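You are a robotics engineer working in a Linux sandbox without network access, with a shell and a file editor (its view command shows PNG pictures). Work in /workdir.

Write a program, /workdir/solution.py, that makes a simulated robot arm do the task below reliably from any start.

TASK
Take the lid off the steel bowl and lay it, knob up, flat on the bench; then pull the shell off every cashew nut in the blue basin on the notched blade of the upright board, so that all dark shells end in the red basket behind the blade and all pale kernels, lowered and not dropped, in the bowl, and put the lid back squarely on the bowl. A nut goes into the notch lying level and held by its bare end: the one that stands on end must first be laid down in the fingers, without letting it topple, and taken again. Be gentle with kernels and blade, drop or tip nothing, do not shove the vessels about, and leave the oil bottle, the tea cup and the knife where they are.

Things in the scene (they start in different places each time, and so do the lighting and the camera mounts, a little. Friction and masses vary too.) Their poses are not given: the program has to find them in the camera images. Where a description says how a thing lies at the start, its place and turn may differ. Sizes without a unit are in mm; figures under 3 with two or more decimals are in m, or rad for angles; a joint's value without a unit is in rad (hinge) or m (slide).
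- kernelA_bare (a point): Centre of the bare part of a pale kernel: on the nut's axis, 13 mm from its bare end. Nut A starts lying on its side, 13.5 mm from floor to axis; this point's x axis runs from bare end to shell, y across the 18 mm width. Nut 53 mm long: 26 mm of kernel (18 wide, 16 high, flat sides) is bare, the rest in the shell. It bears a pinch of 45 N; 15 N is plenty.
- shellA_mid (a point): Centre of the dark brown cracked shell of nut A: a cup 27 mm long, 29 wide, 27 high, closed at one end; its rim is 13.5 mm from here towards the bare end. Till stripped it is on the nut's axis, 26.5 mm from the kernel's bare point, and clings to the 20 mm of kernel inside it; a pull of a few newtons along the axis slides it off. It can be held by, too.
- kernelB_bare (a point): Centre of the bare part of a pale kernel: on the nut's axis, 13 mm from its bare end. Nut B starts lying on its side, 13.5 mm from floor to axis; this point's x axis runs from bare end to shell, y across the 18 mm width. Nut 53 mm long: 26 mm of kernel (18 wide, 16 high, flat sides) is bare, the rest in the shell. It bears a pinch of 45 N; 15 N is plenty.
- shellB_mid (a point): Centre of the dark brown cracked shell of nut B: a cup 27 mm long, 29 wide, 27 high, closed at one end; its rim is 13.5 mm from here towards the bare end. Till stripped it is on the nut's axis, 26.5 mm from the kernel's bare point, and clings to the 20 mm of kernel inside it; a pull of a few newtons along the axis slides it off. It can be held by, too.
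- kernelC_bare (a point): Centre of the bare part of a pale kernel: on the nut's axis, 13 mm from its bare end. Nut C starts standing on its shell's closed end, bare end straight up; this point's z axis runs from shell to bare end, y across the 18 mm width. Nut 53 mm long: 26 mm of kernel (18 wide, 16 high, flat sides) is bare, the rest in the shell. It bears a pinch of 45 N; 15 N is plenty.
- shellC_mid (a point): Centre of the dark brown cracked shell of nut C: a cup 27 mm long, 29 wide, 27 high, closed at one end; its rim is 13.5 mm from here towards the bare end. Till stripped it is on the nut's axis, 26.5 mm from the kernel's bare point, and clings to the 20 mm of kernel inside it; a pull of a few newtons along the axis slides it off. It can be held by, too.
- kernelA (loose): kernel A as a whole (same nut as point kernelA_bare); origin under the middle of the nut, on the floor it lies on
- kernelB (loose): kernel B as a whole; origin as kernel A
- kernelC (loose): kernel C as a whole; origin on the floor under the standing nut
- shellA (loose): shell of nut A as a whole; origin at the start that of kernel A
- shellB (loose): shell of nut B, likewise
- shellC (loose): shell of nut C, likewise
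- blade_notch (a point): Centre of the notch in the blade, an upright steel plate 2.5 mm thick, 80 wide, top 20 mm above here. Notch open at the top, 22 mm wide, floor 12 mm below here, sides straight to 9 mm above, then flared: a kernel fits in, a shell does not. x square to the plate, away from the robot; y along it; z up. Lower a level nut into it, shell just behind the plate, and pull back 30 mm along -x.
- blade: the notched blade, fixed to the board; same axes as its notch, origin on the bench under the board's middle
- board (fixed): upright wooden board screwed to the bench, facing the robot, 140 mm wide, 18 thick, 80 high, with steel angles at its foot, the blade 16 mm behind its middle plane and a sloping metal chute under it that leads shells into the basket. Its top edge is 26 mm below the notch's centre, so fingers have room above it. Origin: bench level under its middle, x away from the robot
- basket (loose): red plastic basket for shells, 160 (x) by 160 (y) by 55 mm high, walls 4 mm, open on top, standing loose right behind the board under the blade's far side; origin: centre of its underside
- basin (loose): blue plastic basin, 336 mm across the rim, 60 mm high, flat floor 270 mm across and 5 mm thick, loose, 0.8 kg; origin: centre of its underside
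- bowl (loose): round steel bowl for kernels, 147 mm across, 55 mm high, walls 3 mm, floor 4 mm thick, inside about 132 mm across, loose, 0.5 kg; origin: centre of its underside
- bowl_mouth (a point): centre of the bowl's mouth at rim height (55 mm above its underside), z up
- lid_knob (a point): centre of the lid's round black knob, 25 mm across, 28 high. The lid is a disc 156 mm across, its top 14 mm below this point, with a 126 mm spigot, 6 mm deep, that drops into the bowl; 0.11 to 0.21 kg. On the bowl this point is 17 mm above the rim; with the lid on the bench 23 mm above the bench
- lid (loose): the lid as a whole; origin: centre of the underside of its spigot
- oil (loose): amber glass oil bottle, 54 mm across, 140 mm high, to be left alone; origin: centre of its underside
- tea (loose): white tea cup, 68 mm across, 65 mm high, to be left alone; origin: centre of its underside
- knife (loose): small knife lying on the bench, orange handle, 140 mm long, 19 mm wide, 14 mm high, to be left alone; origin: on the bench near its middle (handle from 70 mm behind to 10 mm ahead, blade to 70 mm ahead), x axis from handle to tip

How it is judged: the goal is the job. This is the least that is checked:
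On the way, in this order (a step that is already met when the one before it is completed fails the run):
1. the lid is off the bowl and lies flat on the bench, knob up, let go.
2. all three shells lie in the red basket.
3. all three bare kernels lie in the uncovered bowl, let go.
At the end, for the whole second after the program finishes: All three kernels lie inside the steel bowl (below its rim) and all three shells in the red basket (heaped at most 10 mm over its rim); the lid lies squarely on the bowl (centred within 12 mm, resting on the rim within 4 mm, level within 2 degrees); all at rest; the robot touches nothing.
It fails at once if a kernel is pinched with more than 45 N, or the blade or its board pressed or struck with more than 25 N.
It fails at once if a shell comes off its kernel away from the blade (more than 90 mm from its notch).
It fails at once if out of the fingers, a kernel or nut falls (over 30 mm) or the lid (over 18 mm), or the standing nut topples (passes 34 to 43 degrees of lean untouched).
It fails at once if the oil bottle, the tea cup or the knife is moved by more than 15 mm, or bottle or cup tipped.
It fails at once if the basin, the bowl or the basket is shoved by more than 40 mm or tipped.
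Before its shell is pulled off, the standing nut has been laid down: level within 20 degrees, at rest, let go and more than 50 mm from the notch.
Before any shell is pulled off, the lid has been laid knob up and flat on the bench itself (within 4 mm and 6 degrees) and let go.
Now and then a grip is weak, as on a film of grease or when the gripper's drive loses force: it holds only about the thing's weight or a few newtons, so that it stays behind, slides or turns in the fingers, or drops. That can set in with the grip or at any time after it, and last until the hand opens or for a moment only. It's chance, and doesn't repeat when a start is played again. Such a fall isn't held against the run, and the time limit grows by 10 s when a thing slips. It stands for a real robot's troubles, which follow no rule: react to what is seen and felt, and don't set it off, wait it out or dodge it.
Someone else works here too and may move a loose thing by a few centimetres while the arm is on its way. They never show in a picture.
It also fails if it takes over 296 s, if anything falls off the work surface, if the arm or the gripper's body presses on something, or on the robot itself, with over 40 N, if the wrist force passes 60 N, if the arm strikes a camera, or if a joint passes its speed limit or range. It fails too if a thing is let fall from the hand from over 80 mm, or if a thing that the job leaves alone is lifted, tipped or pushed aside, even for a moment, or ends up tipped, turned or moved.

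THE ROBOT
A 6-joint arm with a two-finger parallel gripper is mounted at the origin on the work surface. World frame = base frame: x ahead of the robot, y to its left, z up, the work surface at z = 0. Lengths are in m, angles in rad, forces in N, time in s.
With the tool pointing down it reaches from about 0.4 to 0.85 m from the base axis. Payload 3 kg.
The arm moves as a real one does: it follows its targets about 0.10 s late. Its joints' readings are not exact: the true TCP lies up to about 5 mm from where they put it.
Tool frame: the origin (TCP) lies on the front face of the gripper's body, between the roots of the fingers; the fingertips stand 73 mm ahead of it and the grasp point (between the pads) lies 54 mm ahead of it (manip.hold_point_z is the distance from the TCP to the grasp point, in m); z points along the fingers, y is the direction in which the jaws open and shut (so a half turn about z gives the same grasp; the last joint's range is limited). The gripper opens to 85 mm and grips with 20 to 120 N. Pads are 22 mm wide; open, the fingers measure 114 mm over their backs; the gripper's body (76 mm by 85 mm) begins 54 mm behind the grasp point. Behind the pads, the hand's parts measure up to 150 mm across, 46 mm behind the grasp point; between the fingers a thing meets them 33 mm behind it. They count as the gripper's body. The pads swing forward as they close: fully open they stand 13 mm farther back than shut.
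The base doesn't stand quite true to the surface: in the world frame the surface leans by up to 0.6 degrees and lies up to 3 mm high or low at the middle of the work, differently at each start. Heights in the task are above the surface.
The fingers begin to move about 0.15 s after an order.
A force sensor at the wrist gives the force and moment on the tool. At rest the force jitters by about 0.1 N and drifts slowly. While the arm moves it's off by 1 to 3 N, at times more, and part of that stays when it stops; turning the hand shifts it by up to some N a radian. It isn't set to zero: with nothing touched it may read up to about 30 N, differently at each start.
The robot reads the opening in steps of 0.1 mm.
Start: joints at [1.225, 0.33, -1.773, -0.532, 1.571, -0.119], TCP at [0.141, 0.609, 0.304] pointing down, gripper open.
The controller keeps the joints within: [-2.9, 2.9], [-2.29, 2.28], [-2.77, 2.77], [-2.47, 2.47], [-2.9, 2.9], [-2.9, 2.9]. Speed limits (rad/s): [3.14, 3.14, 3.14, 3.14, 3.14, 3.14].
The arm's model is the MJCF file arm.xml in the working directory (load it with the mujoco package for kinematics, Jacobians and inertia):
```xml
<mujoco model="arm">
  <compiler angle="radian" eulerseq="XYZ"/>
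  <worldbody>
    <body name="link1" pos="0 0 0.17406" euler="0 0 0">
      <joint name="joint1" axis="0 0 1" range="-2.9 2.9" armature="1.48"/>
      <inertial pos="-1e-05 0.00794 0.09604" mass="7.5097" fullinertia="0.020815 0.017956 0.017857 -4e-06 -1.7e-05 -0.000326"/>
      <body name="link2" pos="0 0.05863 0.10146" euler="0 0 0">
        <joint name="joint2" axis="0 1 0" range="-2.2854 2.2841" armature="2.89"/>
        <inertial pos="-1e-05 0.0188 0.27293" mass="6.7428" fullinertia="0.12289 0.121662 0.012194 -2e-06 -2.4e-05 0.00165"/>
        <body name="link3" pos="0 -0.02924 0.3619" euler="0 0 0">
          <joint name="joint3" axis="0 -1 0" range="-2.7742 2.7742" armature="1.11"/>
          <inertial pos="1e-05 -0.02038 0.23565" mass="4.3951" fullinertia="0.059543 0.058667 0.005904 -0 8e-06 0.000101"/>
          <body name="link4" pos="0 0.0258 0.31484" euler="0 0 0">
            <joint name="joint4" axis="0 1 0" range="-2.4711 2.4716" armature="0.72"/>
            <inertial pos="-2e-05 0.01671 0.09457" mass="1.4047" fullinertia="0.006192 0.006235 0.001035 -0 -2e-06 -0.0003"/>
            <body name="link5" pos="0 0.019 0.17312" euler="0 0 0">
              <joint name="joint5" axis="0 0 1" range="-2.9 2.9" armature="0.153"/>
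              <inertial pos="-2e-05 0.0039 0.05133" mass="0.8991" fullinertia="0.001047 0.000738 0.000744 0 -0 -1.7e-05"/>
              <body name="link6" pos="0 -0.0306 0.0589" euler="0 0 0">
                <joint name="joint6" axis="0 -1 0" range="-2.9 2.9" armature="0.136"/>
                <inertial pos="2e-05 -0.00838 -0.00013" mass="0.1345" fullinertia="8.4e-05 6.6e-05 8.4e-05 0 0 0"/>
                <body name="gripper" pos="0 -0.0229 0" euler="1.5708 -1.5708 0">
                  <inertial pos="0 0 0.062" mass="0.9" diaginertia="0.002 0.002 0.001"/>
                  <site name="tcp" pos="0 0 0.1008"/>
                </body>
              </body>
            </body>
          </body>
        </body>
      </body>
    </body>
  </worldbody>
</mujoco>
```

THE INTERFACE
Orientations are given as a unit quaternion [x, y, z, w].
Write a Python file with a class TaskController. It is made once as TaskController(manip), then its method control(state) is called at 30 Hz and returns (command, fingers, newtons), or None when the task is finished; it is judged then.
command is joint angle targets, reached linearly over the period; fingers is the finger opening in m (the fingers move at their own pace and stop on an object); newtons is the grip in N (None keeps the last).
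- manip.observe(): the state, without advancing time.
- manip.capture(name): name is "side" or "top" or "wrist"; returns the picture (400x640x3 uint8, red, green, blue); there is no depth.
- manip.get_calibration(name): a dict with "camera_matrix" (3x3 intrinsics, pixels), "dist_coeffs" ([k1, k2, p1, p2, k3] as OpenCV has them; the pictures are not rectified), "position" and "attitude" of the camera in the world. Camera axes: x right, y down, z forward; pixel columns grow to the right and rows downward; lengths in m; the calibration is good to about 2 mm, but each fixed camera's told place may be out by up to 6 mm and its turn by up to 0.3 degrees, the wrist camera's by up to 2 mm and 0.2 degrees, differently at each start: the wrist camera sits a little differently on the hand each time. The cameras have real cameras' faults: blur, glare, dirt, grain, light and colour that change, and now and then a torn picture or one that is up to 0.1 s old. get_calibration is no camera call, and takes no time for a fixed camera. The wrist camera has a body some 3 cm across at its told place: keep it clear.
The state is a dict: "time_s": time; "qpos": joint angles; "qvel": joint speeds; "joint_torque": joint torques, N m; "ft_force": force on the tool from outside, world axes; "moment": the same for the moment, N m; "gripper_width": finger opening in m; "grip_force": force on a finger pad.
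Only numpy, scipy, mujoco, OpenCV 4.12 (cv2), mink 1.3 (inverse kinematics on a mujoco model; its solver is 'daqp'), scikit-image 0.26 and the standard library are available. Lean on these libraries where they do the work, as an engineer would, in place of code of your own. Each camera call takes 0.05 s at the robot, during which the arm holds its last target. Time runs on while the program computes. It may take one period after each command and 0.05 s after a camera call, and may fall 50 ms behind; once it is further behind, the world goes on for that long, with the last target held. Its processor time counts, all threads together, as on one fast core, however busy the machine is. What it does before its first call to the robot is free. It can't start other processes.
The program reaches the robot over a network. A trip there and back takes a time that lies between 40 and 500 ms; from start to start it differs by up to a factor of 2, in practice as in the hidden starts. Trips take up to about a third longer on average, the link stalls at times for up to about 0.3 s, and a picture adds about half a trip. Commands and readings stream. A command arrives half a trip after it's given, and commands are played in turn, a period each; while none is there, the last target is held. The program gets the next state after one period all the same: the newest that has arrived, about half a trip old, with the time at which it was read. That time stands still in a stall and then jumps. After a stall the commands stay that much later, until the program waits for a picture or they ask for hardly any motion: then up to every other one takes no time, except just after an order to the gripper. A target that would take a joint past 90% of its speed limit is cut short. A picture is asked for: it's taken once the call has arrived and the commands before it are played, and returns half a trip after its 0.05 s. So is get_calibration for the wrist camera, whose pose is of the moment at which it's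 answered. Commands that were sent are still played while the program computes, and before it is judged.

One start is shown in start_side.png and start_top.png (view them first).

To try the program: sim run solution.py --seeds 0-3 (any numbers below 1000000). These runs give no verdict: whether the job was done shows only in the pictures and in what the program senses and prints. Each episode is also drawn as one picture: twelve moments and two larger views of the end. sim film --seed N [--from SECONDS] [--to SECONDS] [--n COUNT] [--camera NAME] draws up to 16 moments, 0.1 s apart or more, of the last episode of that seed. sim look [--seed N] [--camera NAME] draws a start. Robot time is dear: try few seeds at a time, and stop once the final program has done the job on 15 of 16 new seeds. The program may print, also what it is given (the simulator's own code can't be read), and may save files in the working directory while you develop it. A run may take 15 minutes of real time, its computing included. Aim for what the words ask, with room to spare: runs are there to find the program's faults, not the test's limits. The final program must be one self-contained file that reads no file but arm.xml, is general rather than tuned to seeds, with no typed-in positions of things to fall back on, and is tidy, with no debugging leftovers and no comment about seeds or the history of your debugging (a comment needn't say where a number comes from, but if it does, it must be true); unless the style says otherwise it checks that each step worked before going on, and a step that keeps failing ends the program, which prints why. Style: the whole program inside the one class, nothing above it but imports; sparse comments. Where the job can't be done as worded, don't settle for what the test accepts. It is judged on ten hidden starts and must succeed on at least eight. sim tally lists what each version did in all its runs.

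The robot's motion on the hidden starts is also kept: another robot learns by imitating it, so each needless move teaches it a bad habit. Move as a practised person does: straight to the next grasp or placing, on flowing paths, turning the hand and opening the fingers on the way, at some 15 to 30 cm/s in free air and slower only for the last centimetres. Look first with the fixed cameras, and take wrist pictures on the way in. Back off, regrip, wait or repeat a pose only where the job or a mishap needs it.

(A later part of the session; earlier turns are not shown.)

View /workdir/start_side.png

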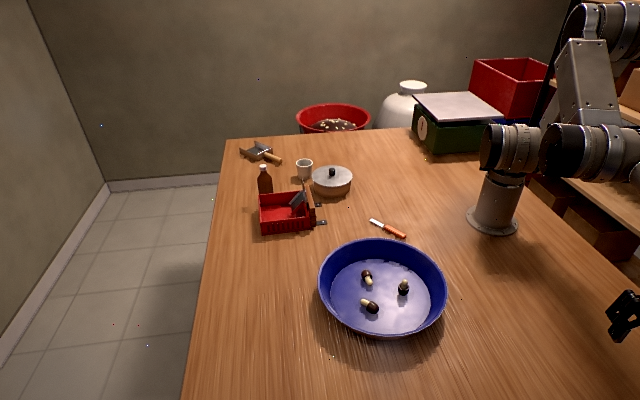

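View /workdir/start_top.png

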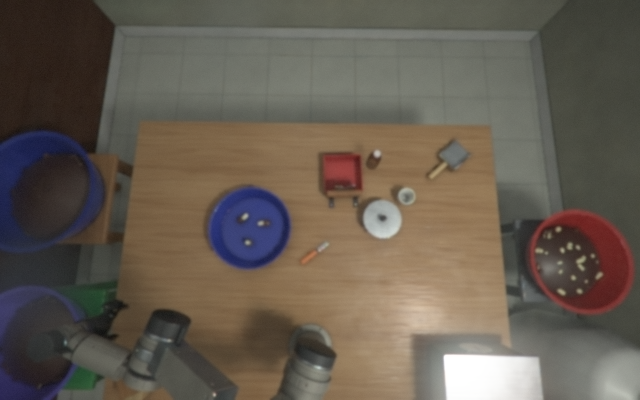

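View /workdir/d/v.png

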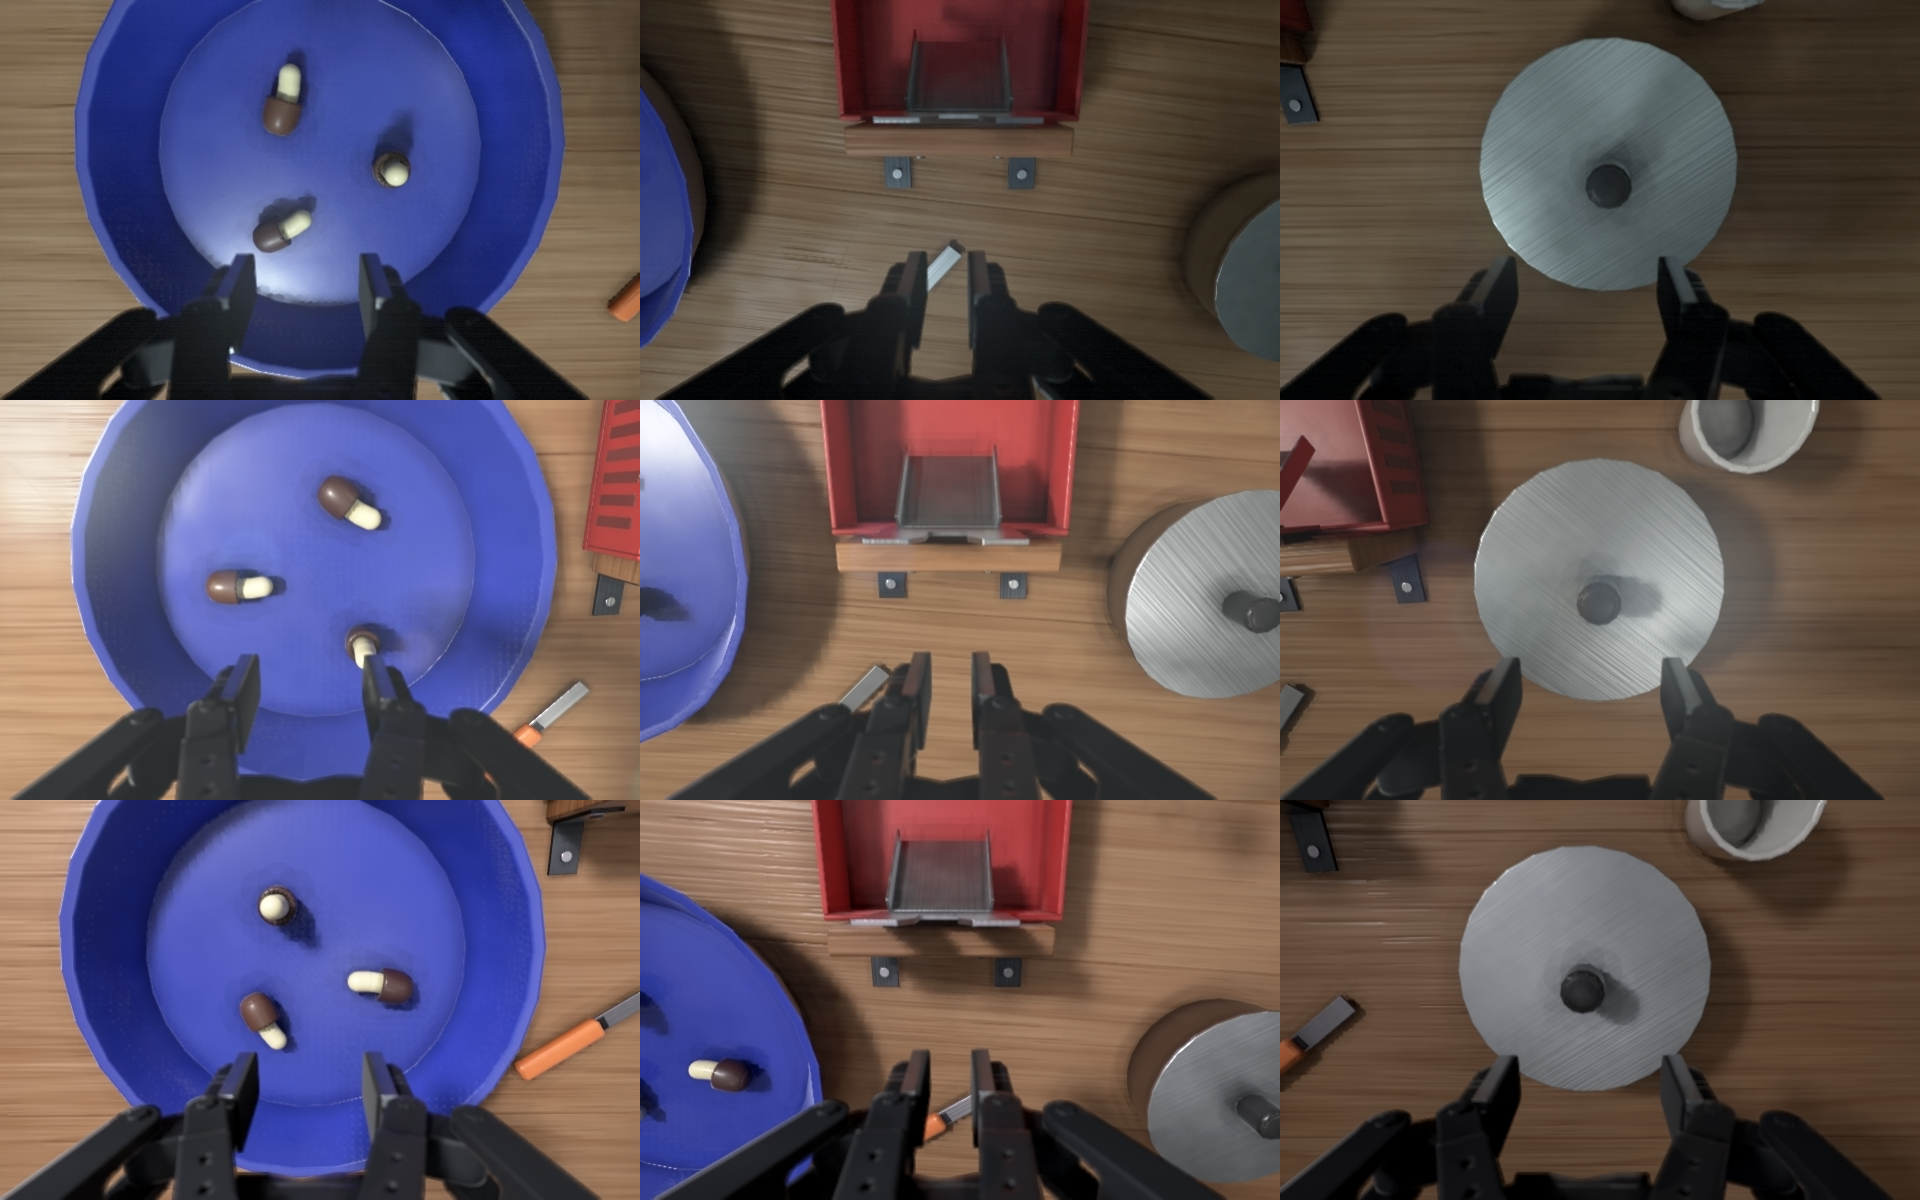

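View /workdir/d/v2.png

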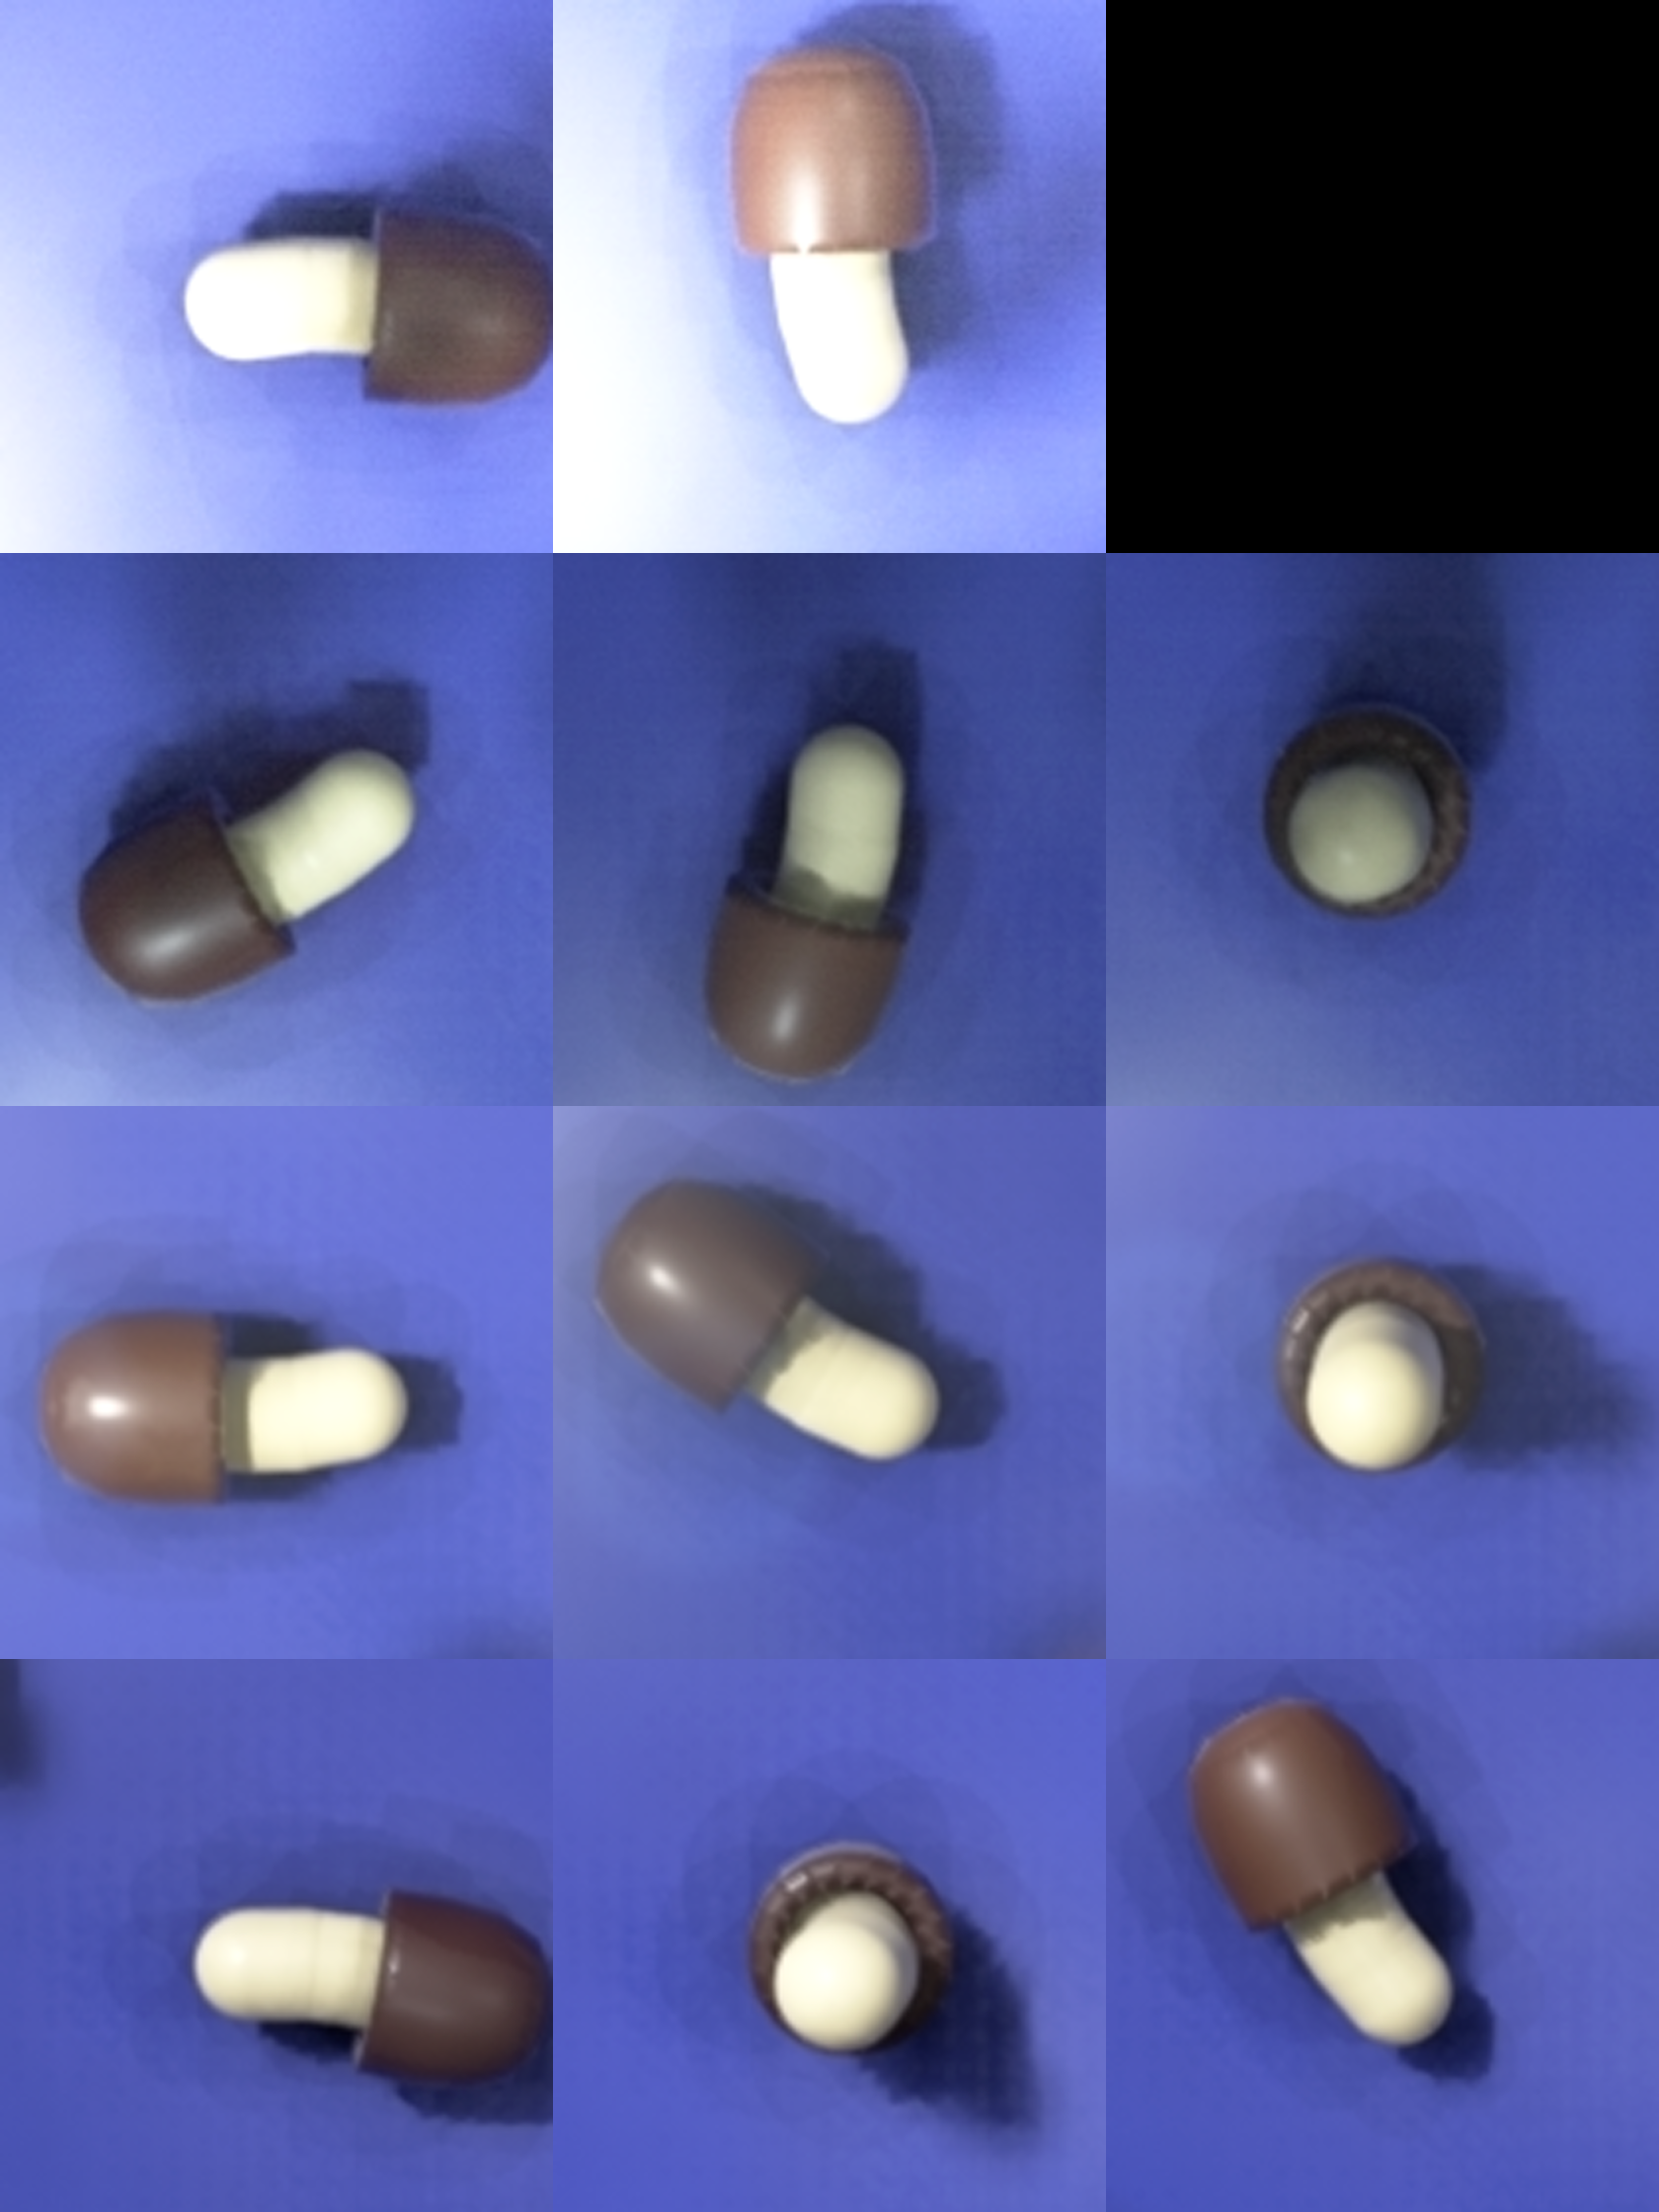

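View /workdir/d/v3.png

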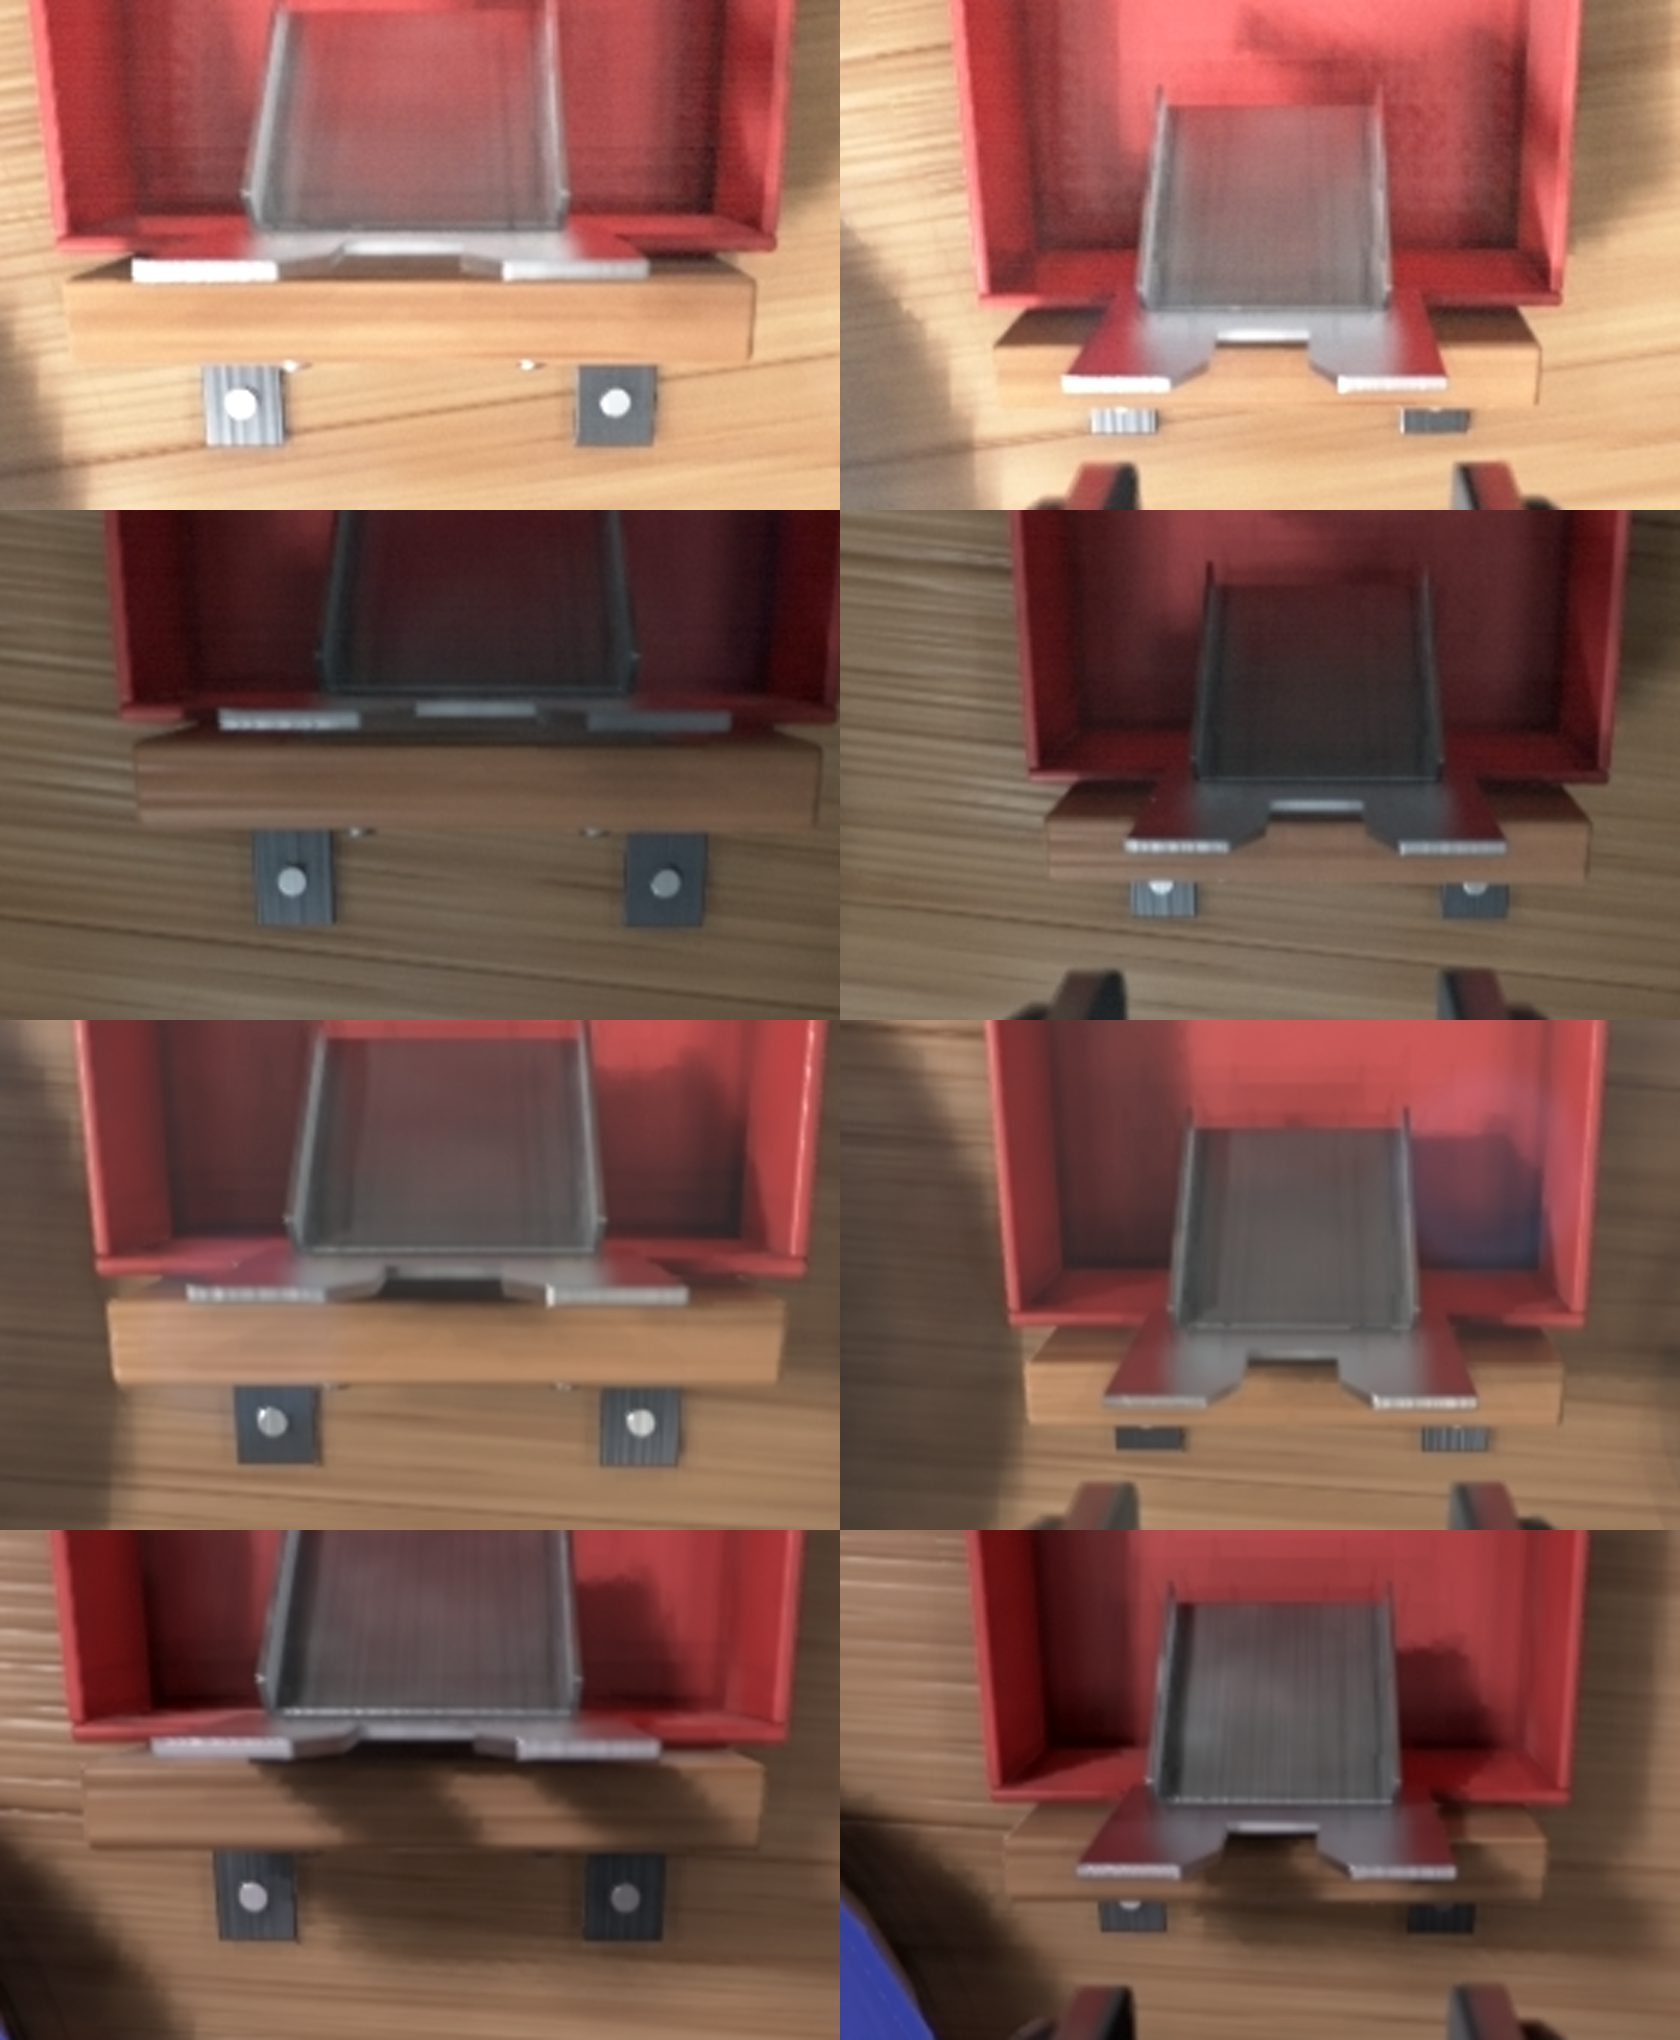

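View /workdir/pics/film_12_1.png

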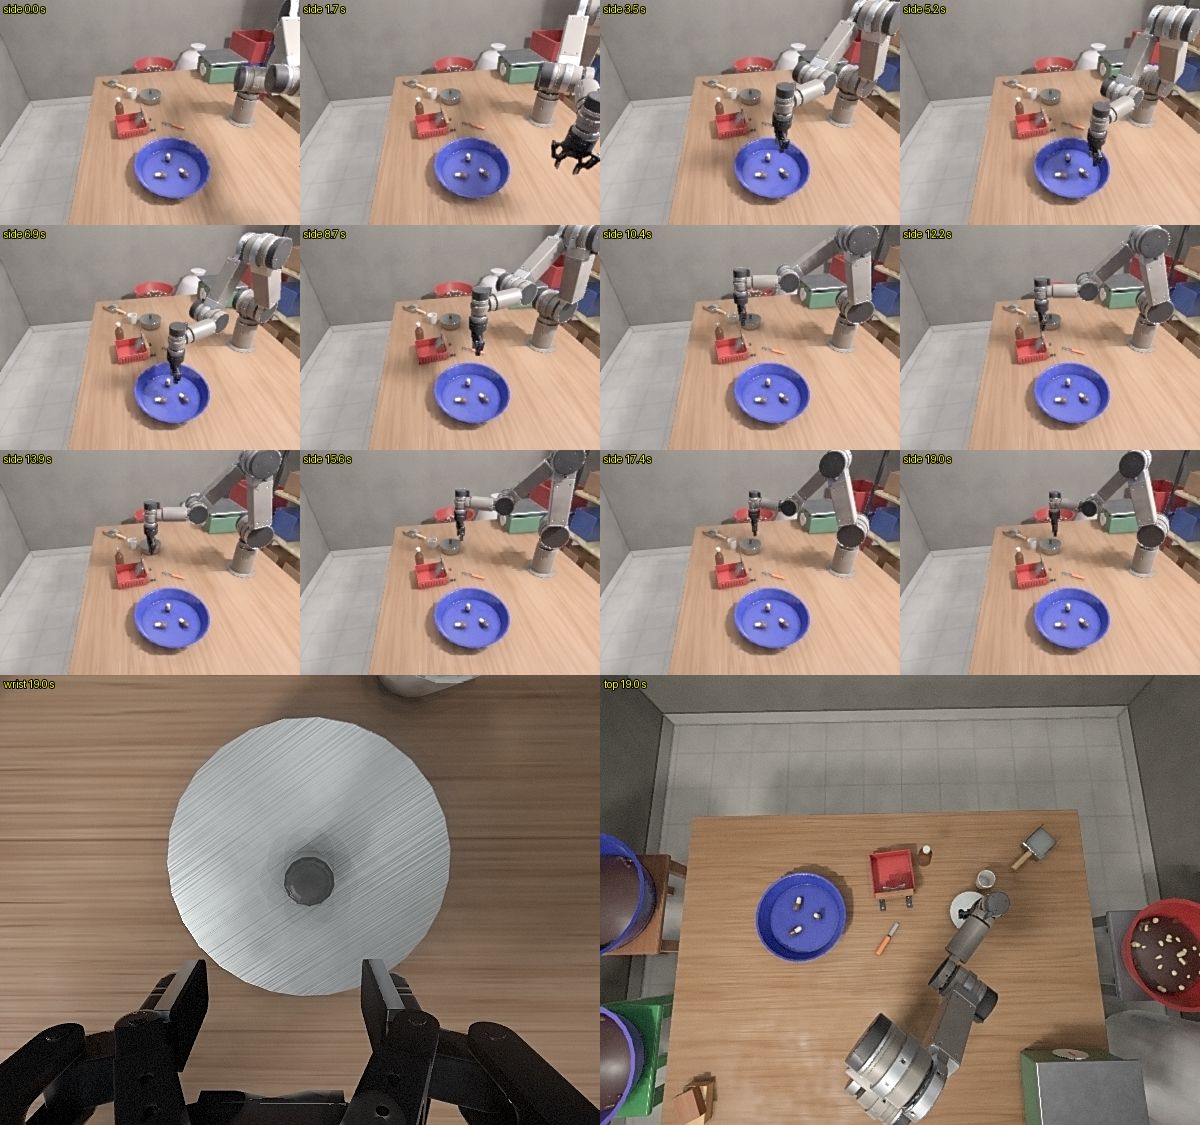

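```bash
cd /workdir; cat > dev/fit0.py <<'E'
import sys; sys.path.insert(0,'/workdir/dev')
from base import *
import pickle
np.set_printoptions(precision=2,suppress=True,linewidth=170)
project,hit=Base.project,Base.hit
ks=['0.68586','0.69155','0.68020','0.65791']
Vs=[pickle.load(open(f'd/ex1_{k}.pkl','rb')) for k in ks]
def ortho(v,c,z,half,res,yaw=0):
    g=np.arange(half,-half,-res); X,Y=np.meshgrid(g,g,indexing='ij'); cs,sn=np.cos(yaw),np.sin(yaw)
    P=np.stack([c[0]+cs*X-sn*Y,c[1]+sn*X+cs*Y,0*X+z],-1)
    return cv2.remap(v['im'],project(v,P).astype('f4'),None,cv2.INTER_CUBIC)
if __name__=='__main__':
  rows=[]
  for V,items in zip(Vs,[[('nut0',335,160),('nut1',312,145)],[('nut0',305,165),('nut1',310,172),('nut2',305,150)],[('nut0',297,161),('nut1',293,140),('nut2',310,150)],[('nut0',333,167),('nut1',315,158),('nut2',315,140)]]):
    r=[ortho(V[k],hit(V[k],[u,v],.02),.0185,.035,.000125) for k,u,v in items]
    while len(r)<3:r.append(r[0]*0)
    for im in r:
        im[::80,::4]=255; im[::4,::80]=255
    rows.append(np.hstack(r))
  cv2.imwrite('d/v.png',np.vstack(rows[1:])[...,::-1])
  r=[]
  for D in Vs:
    for k in ('basin','lid1','bl1'):
        r.append(cv2.resize((255*(D[k]['im'][230:370,190:440]/255)**.6).astype('u1'),None,fx=2.6,fy=2.6,interpolation=cv2.INTER_CUBIC)); print(D[k]['w'])
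  cv2.imwrite('d/v2.png',np.vstack([np.hstack(r[i:i+3]) for i in range(0,12,3)])[...,::-1])
E
python dev/fit0.py
```

View /workdir/d/v.png

View /workdir/d/v2.png

```text
0.045012
0.060016
0.01798
0.045012
0.060016
0.01798
0.045012
0.060016
0.01798
0.045012
0.060016
0.01798
```

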